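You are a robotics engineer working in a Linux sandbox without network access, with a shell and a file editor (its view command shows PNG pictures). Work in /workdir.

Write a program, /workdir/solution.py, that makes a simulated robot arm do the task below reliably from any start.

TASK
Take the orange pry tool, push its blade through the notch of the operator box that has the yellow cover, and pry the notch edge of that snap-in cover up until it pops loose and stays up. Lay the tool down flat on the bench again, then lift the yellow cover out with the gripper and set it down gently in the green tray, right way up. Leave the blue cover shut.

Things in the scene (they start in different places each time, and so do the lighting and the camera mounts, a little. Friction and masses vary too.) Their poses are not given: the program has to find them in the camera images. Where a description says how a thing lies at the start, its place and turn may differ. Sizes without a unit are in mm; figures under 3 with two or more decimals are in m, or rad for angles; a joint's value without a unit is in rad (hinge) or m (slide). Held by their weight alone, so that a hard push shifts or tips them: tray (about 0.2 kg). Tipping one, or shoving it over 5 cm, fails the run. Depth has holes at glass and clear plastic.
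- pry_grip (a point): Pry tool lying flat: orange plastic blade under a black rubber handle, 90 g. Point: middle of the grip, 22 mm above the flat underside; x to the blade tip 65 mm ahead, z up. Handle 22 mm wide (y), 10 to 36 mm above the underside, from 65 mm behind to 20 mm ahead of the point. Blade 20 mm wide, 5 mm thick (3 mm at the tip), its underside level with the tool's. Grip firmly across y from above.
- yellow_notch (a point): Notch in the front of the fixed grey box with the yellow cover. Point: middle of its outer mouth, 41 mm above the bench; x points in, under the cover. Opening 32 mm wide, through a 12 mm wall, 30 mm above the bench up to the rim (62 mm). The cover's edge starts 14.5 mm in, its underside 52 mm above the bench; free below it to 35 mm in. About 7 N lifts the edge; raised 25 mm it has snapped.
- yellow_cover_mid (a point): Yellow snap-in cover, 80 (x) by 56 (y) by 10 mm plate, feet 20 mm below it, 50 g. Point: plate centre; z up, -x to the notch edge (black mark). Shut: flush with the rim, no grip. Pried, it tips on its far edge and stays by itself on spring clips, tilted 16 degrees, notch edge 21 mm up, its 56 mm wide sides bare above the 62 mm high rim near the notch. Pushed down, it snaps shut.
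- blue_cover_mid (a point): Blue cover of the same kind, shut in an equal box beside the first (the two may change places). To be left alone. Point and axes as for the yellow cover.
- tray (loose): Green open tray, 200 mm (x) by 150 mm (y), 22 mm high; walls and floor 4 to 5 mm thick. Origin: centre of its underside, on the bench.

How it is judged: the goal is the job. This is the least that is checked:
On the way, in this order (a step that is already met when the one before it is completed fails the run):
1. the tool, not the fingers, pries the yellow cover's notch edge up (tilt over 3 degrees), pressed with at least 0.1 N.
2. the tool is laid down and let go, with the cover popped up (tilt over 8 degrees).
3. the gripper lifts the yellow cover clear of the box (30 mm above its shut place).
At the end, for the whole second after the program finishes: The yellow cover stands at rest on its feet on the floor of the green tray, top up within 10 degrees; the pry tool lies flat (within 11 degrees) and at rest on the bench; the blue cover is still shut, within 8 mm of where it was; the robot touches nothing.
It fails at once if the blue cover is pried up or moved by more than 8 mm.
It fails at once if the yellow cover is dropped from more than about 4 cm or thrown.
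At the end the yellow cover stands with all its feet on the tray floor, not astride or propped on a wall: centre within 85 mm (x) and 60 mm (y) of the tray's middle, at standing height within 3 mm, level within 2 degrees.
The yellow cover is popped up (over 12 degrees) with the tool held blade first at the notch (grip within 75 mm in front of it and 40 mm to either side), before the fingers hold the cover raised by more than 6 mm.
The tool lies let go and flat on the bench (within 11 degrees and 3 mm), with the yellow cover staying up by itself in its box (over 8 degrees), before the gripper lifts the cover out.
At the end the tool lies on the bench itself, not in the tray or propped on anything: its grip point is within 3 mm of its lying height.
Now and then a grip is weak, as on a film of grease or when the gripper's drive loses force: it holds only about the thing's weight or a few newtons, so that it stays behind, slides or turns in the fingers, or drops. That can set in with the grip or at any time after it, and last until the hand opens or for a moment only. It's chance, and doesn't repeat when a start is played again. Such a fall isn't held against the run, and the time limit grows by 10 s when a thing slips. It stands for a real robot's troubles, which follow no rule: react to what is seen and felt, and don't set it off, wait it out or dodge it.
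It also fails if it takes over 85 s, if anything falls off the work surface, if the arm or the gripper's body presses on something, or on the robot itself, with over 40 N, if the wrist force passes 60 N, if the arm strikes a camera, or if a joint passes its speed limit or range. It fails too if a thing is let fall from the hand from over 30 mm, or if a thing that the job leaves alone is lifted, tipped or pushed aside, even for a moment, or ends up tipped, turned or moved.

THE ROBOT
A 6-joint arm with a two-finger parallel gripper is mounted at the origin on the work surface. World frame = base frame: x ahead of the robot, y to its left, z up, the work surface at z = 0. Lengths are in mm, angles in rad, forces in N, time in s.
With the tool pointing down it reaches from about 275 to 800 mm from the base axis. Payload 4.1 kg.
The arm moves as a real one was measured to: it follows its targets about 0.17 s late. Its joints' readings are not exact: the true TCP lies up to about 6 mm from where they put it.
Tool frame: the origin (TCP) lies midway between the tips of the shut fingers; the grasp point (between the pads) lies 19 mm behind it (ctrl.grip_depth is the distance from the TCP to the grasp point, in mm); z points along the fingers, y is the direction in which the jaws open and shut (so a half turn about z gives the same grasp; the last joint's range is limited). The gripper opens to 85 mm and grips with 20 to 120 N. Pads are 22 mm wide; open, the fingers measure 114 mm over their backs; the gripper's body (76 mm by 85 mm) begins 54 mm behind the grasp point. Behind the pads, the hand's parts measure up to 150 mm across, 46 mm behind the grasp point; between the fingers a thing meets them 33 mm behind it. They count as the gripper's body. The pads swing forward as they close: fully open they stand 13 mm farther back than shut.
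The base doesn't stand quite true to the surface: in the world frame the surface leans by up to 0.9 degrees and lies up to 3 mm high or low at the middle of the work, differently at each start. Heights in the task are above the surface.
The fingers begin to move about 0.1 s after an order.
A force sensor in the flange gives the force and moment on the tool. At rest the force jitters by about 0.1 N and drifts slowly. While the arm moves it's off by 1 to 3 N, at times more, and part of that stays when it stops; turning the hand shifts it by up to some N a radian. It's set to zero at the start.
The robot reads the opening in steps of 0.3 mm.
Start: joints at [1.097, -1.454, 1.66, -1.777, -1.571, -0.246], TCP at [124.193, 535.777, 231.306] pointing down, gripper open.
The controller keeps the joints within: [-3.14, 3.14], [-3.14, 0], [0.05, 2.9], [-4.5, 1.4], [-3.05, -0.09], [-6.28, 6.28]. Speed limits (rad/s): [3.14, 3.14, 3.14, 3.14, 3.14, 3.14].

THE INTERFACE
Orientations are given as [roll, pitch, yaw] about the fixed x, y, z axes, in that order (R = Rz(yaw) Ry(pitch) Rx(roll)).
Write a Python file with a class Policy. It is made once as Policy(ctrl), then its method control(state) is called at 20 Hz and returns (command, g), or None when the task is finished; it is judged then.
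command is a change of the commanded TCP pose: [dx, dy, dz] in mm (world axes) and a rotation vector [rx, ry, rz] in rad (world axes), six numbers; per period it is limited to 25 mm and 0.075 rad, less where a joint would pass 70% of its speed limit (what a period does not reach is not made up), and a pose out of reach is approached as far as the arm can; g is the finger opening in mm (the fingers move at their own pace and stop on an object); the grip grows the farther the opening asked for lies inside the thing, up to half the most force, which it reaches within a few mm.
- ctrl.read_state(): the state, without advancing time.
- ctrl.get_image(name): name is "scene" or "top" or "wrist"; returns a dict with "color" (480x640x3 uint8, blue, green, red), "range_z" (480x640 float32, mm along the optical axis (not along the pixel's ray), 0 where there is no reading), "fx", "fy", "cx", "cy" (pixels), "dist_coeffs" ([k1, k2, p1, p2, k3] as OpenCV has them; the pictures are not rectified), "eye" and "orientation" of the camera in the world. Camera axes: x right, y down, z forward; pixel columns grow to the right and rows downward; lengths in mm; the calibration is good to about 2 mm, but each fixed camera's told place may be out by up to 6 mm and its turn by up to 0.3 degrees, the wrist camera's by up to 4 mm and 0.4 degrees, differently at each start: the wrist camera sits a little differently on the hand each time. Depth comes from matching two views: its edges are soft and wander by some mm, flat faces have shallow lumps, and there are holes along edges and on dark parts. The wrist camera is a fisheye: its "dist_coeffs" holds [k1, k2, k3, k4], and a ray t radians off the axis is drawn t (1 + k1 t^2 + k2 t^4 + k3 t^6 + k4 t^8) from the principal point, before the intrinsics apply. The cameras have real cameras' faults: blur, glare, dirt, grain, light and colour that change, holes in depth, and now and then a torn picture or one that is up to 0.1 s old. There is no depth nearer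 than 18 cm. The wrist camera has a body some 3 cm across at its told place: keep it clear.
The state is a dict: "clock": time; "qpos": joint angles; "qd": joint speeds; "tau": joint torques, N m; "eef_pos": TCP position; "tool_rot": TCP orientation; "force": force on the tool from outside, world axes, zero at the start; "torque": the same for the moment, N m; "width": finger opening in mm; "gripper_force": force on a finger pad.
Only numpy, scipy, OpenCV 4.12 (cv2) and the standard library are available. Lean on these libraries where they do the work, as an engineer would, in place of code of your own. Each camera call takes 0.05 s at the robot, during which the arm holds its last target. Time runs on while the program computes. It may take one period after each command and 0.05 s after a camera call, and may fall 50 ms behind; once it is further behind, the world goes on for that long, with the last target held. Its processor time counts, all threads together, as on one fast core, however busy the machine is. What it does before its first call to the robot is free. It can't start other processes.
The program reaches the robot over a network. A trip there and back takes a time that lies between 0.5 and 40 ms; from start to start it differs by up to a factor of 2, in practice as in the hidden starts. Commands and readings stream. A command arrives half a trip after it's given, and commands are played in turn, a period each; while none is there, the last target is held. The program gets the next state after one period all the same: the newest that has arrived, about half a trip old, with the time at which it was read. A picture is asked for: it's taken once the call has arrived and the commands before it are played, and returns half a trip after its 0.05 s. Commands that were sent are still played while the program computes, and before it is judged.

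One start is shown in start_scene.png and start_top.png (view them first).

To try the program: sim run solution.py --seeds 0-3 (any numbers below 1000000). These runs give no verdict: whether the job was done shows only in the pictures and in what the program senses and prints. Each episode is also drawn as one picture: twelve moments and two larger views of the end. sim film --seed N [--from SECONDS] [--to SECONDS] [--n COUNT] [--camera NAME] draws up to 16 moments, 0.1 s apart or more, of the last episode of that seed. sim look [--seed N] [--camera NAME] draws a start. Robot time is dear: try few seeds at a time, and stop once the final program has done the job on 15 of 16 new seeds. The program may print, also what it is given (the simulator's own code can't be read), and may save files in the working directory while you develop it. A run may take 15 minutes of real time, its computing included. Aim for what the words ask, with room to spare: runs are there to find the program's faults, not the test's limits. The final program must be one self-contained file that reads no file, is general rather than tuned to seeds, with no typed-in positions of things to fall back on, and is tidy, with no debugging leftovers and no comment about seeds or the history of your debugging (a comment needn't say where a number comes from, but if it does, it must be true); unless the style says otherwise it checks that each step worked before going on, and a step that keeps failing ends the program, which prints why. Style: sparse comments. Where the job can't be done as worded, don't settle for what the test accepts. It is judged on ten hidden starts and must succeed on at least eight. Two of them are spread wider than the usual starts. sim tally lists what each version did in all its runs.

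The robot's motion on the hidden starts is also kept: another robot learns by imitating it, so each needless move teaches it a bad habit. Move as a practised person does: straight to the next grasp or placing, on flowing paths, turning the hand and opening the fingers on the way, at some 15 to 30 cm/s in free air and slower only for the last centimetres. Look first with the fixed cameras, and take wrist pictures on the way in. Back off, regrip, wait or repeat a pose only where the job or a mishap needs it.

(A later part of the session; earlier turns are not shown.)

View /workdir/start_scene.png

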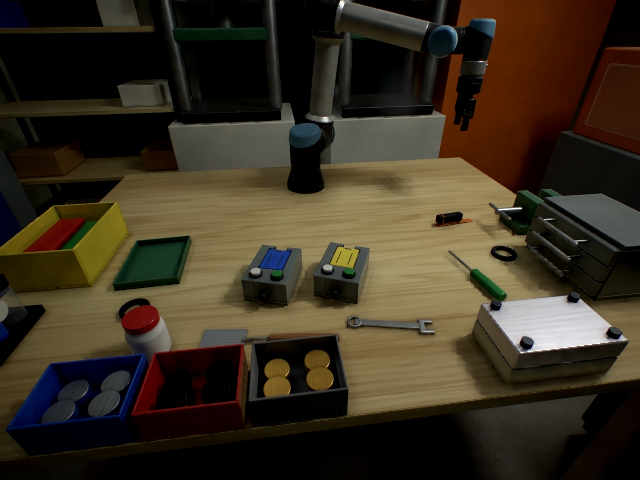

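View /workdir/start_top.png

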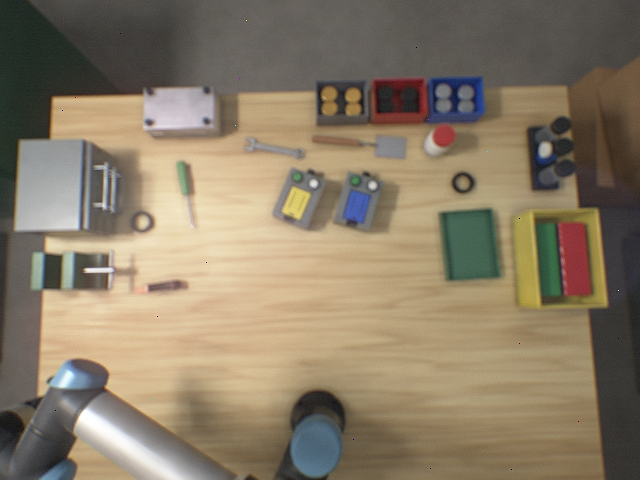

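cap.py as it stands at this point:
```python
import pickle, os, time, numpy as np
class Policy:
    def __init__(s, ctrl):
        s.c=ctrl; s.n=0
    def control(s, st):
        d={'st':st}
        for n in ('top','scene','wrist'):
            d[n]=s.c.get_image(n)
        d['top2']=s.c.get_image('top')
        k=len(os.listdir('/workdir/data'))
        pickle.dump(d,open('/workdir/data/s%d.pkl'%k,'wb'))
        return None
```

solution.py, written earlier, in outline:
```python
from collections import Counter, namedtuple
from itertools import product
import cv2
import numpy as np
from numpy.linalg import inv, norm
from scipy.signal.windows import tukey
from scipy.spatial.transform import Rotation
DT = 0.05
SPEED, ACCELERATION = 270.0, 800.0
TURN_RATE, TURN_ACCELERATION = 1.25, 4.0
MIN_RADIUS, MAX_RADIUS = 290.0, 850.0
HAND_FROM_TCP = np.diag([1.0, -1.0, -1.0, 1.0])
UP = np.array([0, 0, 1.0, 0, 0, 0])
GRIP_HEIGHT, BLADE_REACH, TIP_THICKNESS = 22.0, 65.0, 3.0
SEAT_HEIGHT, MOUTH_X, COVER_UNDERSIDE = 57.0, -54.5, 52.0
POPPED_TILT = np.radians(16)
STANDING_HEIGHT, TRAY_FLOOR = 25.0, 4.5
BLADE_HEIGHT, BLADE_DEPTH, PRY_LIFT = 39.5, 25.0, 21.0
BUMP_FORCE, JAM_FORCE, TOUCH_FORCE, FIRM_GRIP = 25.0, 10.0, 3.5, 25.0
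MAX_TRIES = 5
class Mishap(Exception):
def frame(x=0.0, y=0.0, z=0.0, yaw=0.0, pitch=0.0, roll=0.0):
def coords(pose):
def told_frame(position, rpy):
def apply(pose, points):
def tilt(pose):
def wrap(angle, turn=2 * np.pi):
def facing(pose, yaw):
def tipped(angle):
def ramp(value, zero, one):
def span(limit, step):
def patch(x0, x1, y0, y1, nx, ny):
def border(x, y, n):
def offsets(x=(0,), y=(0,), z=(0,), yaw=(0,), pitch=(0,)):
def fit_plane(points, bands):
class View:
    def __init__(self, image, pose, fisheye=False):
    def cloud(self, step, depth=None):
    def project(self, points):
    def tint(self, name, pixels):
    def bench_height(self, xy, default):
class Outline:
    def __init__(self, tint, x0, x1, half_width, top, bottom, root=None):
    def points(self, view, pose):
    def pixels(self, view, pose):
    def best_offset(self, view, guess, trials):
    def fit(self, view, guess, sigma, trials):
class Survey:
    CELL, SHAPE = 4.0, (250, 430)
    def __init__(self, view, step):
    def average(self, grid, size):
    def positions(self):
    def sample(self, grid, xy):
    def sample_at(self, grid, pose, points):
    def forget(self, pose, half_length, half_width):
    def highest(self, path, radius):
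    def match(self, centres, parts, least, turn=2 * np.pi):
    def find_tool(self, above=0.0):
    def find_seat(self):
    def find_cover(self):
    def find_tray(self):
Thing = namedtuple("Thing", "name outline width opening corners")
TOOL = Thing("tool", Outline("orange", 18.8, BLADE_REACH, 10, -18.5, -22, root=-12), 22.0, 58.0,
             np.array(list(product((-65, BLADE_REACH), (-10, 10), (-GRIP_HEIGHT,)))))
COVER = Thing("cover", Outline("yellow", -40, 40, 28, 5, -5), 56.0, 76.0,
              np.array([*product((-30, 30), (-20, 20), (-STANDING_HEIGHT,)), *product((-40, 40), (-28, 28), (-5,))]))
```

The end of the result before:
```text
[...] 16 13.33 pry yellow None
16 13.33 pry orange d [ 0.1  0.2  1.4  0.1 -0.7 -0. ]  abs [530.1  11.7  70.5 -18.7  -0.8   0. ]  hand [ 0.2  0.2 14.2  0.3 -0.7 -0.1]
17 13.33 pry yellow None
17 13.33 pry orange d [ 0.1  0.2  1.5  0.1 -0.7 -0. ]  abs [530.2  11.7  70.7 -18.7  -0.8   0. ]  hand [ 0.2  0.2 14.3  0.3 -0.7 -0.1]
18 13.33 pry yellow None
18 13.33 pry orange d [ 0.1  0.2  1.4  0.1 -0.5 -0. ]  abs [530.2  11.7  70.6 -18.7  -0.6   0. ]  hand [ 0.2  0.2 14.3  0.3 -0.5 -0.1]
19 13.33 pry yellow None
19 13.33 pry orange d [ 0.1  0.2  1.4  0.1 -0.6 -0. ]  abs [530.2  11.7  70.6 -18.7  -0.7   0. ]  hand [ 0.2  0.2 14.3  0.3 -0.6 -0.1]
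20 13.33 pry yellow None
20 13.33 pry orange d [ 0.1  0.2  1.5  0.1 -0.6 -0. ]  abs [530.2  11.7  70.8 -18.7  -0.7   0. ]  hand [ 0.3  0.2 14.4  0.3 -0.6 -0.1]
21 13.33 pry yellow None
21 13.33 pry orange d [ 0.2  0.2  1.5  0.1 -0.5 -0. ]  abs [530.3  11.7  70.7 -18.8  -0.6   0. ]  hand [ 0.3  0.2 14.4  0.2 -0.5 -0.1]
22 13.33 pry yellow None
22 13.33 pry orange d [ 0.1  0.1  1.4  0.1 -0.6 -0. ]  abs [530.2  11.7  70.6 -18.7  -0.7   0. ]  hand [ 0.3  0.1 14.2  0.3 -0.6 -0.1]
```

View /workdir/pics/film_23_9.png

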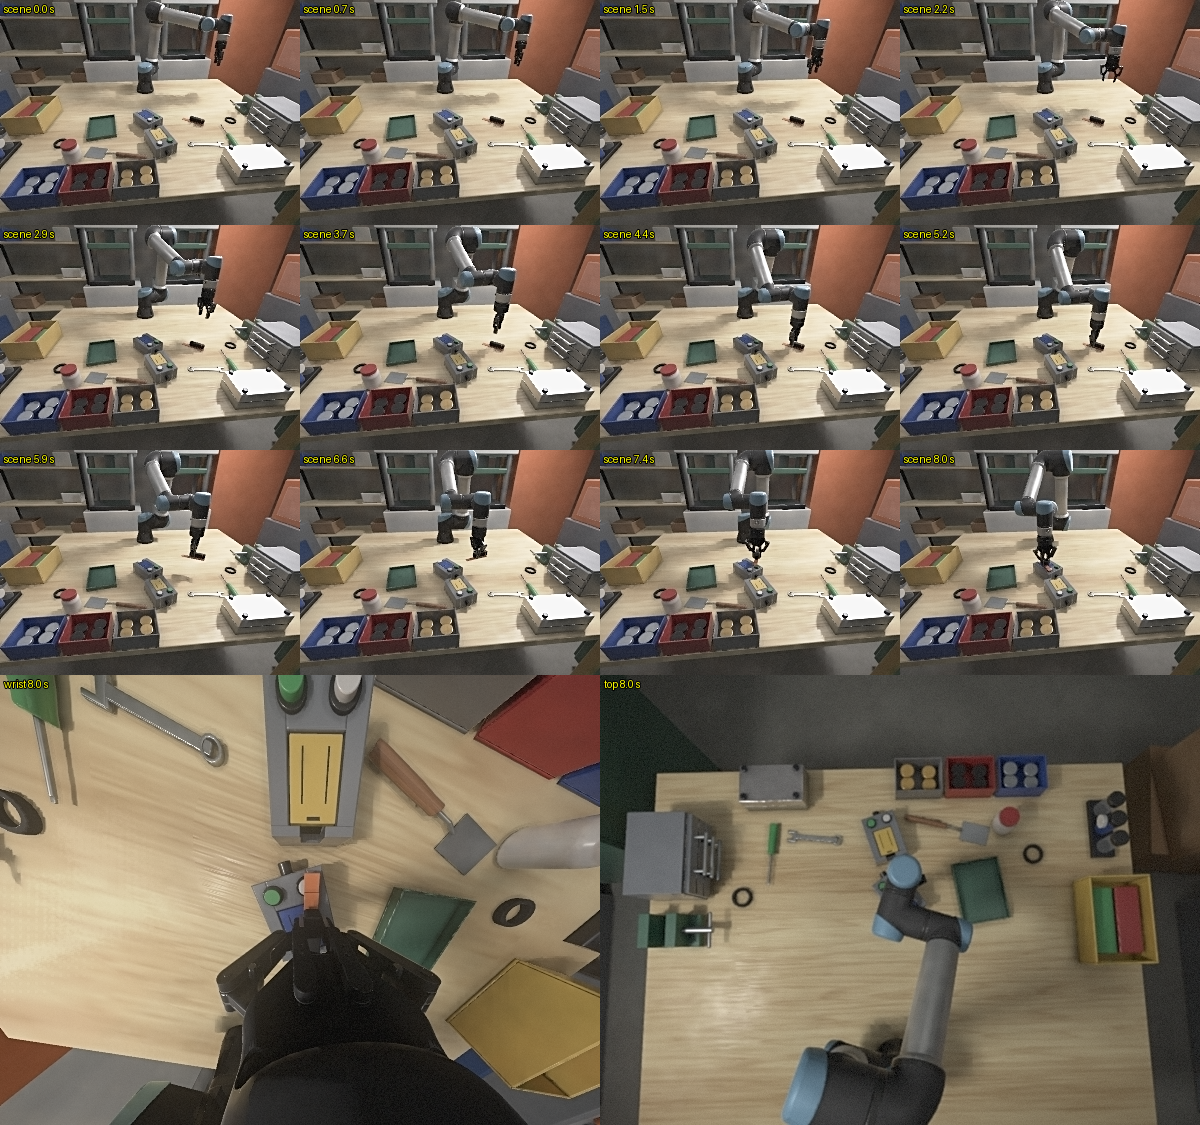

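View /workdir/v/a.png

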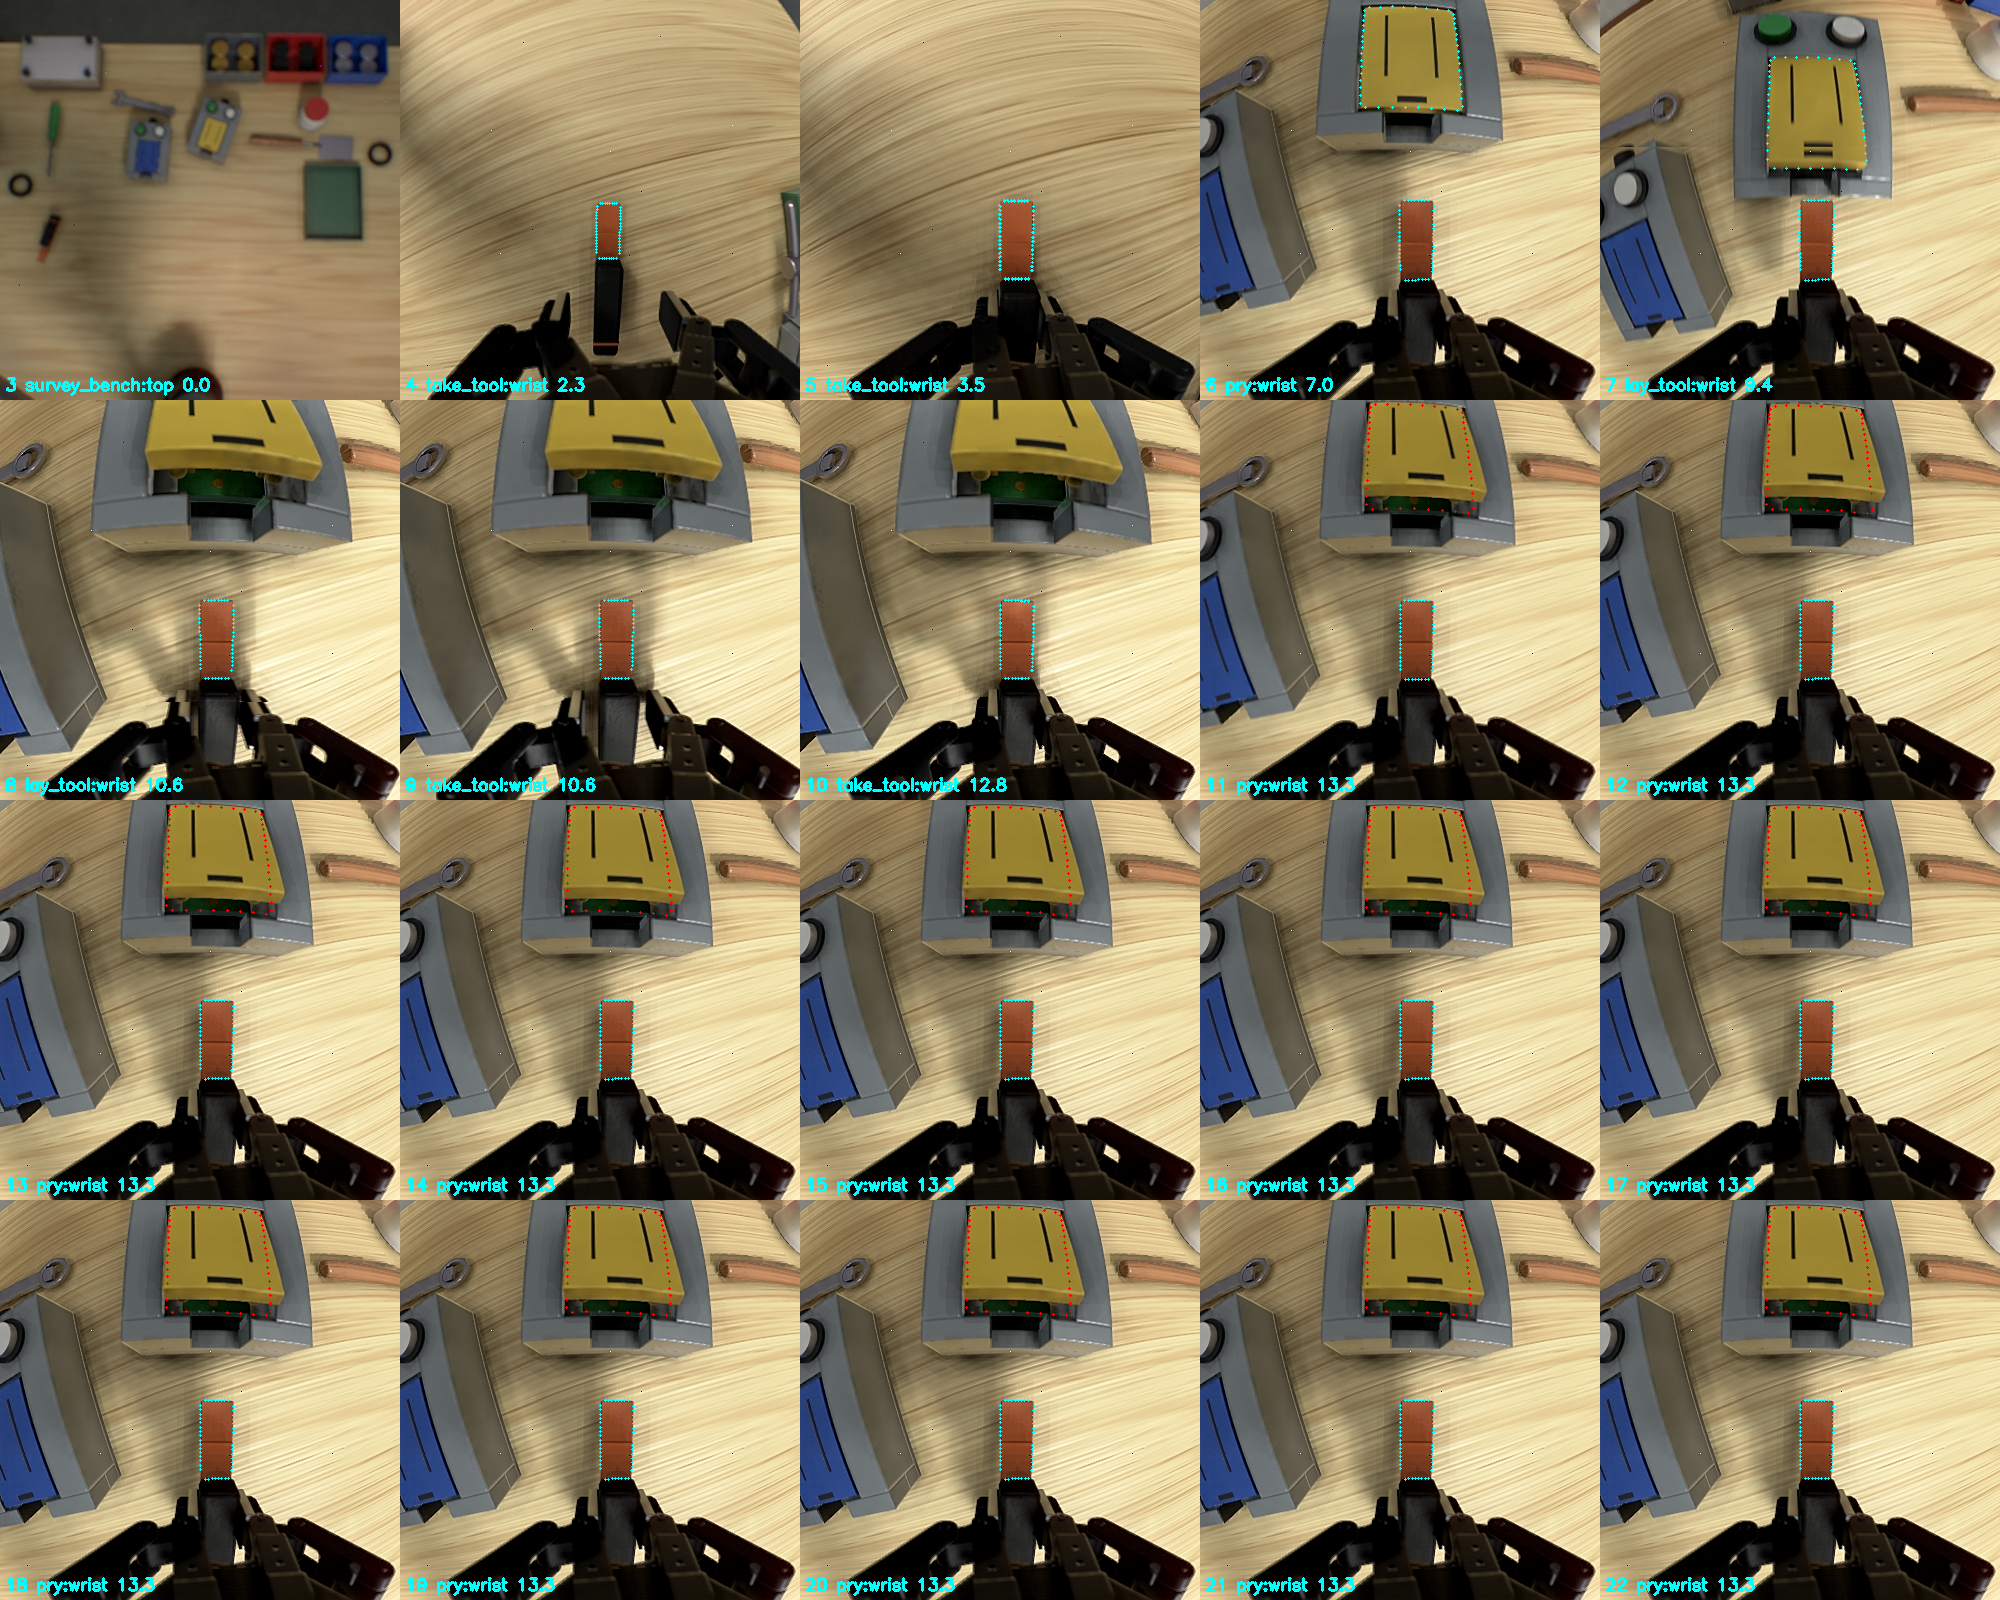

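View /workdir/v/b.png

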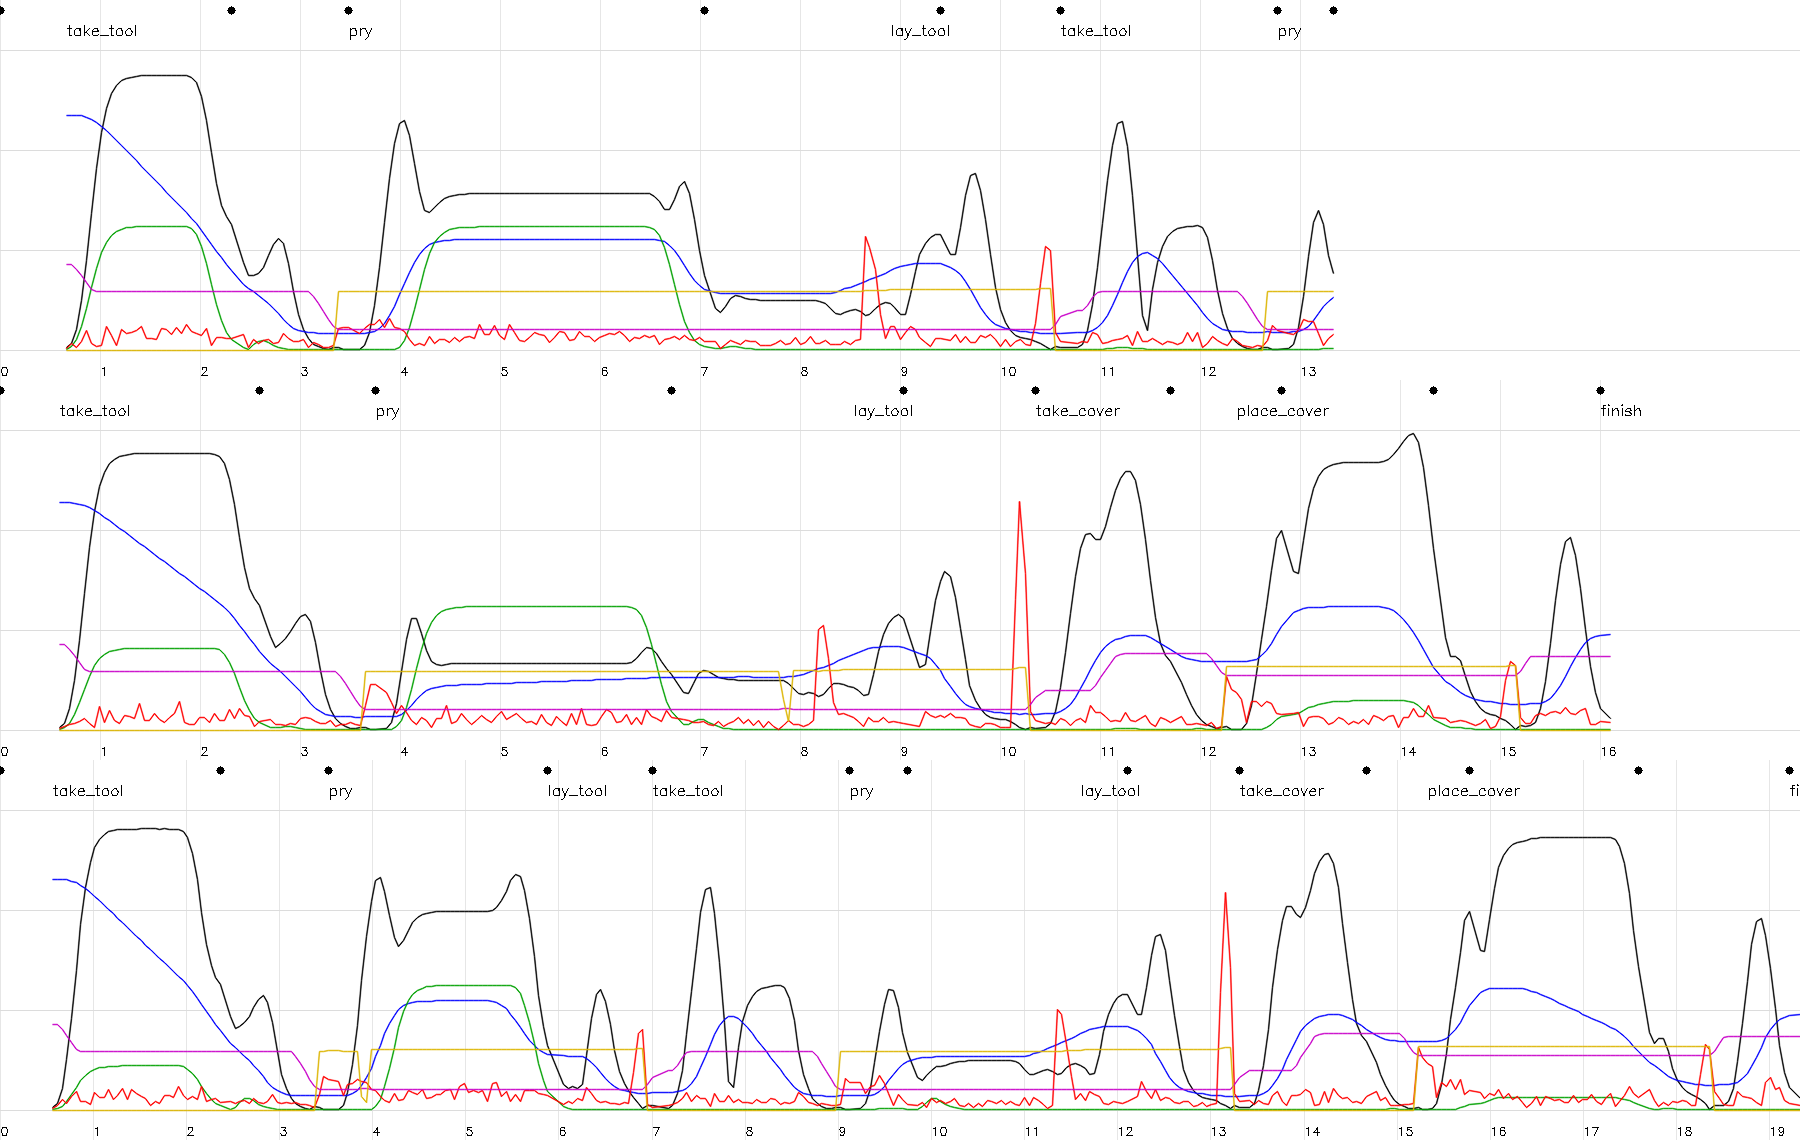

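```bash
cd /workdir; mkdir -p lay; cat > cap.py <<'E'
import pickle, os, time, numpy as np
class Policy:
    def __init__(s, ctrl): s.c=ctrl
    def control(s, st):
        d={'top':[s.c.get_image('top') for _ in range(3)],'wrist':s.c.get_image('wrist')}
        k='%d_%d'%(time.time(),os.getpid()); print('file',k)
        pickle.dump(d,open('/workdir/lay/%s.pkl'%k,'wb'))
E
sim run cap.py --seeds 8-55 > cap.out; python3 - <<'E'
import re,os
for s,k in re.findall(r'seed (\d+): ran.*?file (\S+)',open('cap.out').read(),re.S): os.rename(f'lay/{k}.pkl',f'lay/s{int(s):03d}.pkl')
E
cat > t5.py <<'E'
from solution import *
import pickle,glob
def load(f):
    d=pickle.load(open(f,'rb')); im=dict(d['top'][0])
    for k in ('color','range_z'): im[k]=np.median([i[k] for i in d['top']],0).astype(im[k].dtype)
    v=View(im,told_frame(im['eye'],im['orientation'])); p=v.cloud(6)
    B=fit_plane(p[(np.abs(p[:, 2]) < 30) & (norm(p[:, :2], axis=1) < MAX_RADIUS)],(15,8,5,5)); v.pose=inv(B)@v.pose
    return v,Survey(v,1),d,B
if __name__=='__main__':
  T=[]
  for f in sorted(glob.glob('lay/s*')):
    v,S,d,B=load(f); r=[g() for g in (S.find_tool,S.find_seat,S.find_tray)]
    im=v.color.copy()
    def pr(P): p=apply(inv(v.pose),P); return (p[:,:2]/p[:,2:]*v.K[0,0]+v.K[:2,2])
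    for P,(x0,x1,y) in zip(r,((-65,65,11),(-54.5-135,40,15),(-100,100,75))):
        if P is not None: cv2.polylines(im,[np.rint(pr(apply(P,[[x0,-y,0],[x1,-y,0],[x1+10,0,0],[x1,y,0],[x0,y,0]]))).astype(np.int32)],True,(255,255,0),1)
    lane=None
    if r[1] is not None:
        S.forget(r[0],85,32) if r[0] is not None else 0
        lane=[int(S.sample_at(S.obstacles,r[1],patch(-54.5-s-20,-54.5-s,-25,25,5,11)).max()) for s in range(15,190,20)]
    print(f[-8:-4],[None if P is None else np.round(coords(P)[[0,1,3]],1).tolist() for P in r],lane if max(lane or [1]) else '')
    im=im[120:340,110:530].copy(); cv2.putText(im,f[-7:-4],(5,210),0,.6,(0,0,255),2); T.append(im)
  for h in range(0,len(T),24): cv2.imwrite('v/l%d.png'%(h//24),np.vstack([np.hstack(T[i:i+4]) for i in range(h,h+24,4)]))
E
python3 t5.py
```

View /workdir/v/l0.png

View /workdir/v/l1.png

```text
s008 [[413.7, 318.6, 1.9], [646.0, 30.6, 0.0], [408.7, -367.5, 2.9]] 
s009 [[522.5, 254.5, -2.3], [688.0, 20.5, 0.3], [532.5, -277.3, 0.2]] [46, 69, 71, 65, 63, 63, 61, 61, 58]
s010 [[471.0, 252.6, 0.5], [545.8, -126.0, -0.2], [582.1, -372.0, 0.0]] 
s011 [[477.1, 229.9, -2.8], [536.2, -118.2, 0.1], [501.3, -379.2, 3.1]] 
s012 [[384.2, 390.6, -0.9], [504.0, 187.9, -0.0], [471.6, -318.9, 3.0]] 
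s013 [None, [568.7, 180.7, 0.0], [416.0, -276.9, 0.1]] 
s014 [[433.4, 284.6, 1.6], [589.9, -192.1, -0.2], [527.8, -409.0, 3.0]] 
s015 [[481.8, 297.7, 2.8], [592.1, 9.5, -0.4], [541.6, -376.2, 0.1]] 
s016 [[415.0, 360.9, 2.4], [653.9, 110.0, 0.1], [501.3, -378.9, 3.0]] 
s017 [[406.8, 312.3, 2.0], [500.6, -150.4, -0.4], [355.8, -397.5, 0.2]] 
s018 [[380.7, 256.0, 3.1], [605.2, 154.4, 0.1], [377.9, -404.3, 0.2]] 
s019 [[447.1, 332.0, 3.1], [503.3, 195.5, 0.0], [455.7, -415.0, 0.1]] 
s020 [[387.2, 248.0, -3.0], [527.2, 161.4, -0.1], [474.8, -310.1, 0.1]] 
s021 [[392.6, 433.1, -1.4], [724.6, -46.4, -0.0], [528.9, -459.5, 3.1]] [0, 19, 19, 0, 0, 0, 0, 0, 0]
s022 [[432.5, 297.9, -1.8], [651.6, 168.7, 0.5], [496.9, -333.2, 0.0]] 
s023 [[457.0, 333.3, -0.3], [501.5, 137.7, -0.0], [473.7, -304.8, 3.1]] 
s024 [[558.4, 438.4, 0.6], [514.0, -66.8, 0.4], [543.7, -305.5, 0.1]] 
s025 [[444.0, 227.3, 1.0], [595.5, -155.8, 0.2], [396.6, -403.9, 0.0]] 
s026 [[499.2, 296.0, 0.1], [498.7, -218.4, 0.1], [555.9, -386.6, 0.2]] 
s027 [[374.5, 460.2, 1.9], [597.6, -106.8, 0.2], [461.9, -280.6, 0.0]] 
s028 [[425.8, 387.1, 2.6], [636.3, -159.3, 0.4], [391.6, -398.6, 3.0]] 
s029 [[438.3, 305.3, 2.5], [513.0, -4.0, 0.4], [388.6, -421.9, 0.1]] 
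s030 [[549.4, 298.4, -2.7], [461.3, -163.5, -0.1], [412.3, -387.5, -0.0]] 
s031 [[499.5, 345.9, -2.8], [528.1, 152.2, 0.3], [456.0, -392.6, 0.1]] 
s032 [[372.7, 228.0, -2.7], [558.4, -33.3, -0.2], [442.6, -249.1, 0.2]] 
s033 [[433.1, 307.2, -1.7], [528.9, -184.6, -0.4], [548.2, -433.1, 0.1]] 
s034 [[294.5, 372.1, 0.1], [530.8, -75.9, -0.2], [566.0, -371.9, 3.1]] 
s035 [[454.6, 224.0, 0.8], [657.5, 15.2, 0.2], [463.4, -263.7, 0.1]] [0, 0, 0, 64, 73, 72, 62, 60, 62]
s036 [[404.0, 273.3, -2.0], [628.5, -9.4, 0.3], [565.1, -368.0, 3.0]] 
s037 [None, [655.8, 46.4, -0.4], [460.5, -277.9, 0.1]] 
s038 [[400.0, 220.5, 1.4], [604.8, -17.9, -0.0], [384.3, -403.9, 3.0]] 
s039 [[571.2, 238.5, -2.2], [620.7, 14.3, -0.0], [559.2, -308.4, 0.2]] 
s040 [[347.3, 352.9, -0.3], [526.0, 148.2, 0.1], [456.0, -368.1, -0.0]] 
s041 [[392.7, 287.2, -1.1], [609.8, -173.4, -0.3], [380.2, -230.9, 0.2]] [0, 0, 0, 8, 8, 0, 0, 0, 0]
s042 [[360.7, 414.1, 2.3], [606.4, -33.8, 0.4], [440.7, -357.8, 0.1]] 
s043 [[483.3, 239.4, 0.0], [510.9, -94.1, -0.2], [600.5, -385.1, 0.2]] 
s044 [[450.1, 301.9, -2.7], [656.9, 67.1, -0.0], [561.6, -241.6, 0.2]] [0, 0, 9, 0, 0, 0, 0, 0, 0]
s045 [[456.0, 201.0, 1.3], [532.6, -79.7, 0.6], [455.7, -441.4, 0.1]] 
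s046 [[504.4, 282.4, 0.2], [641.1, 50.6, 0.0], [393.4, -318.3, -0.0]] 
s047 [[534.2, 331.3, -2.6], [562.8, -192.6, -0.7], [390.4, -368.3, 0.1]] 
s048 [[355.6, 346.0, -0.7], [657.6, 2.0, 0.2], [417.2, -282.6, 3.1]] 
s049 [[293.3, 355.5, 0.9], [582.2, -198.2, -0.2], [353.2, -355.8, 0.1]] 
s050 [[459.5, 371.3, -0.9], [709.1, -6.0, -0.0], [459.7, -363.3, 3.0]] 
s051 [[415.8, 237.4, -1.2], [574.5, 213.6, 0.1], [375.3, -281.2, 3.0]] 
s052 [[521.1, 205.0, -0.7], [524.7, -202.2, -0.2], [520.1, -392.3, 0.0]] 
s053 [[514.0, 308.9, 0.6], [567.2, 17.1, -0.3], None] 
s054 [[399.3, 371.2, -0.4], [544.3, 207.9, 0.2], [464.0, -360.2, 0.1]] 
s055 [[364.7, 398.6, 2.4], [480.8, 169.2, -0.3], [549.9, -356.1, 3.1]]
```

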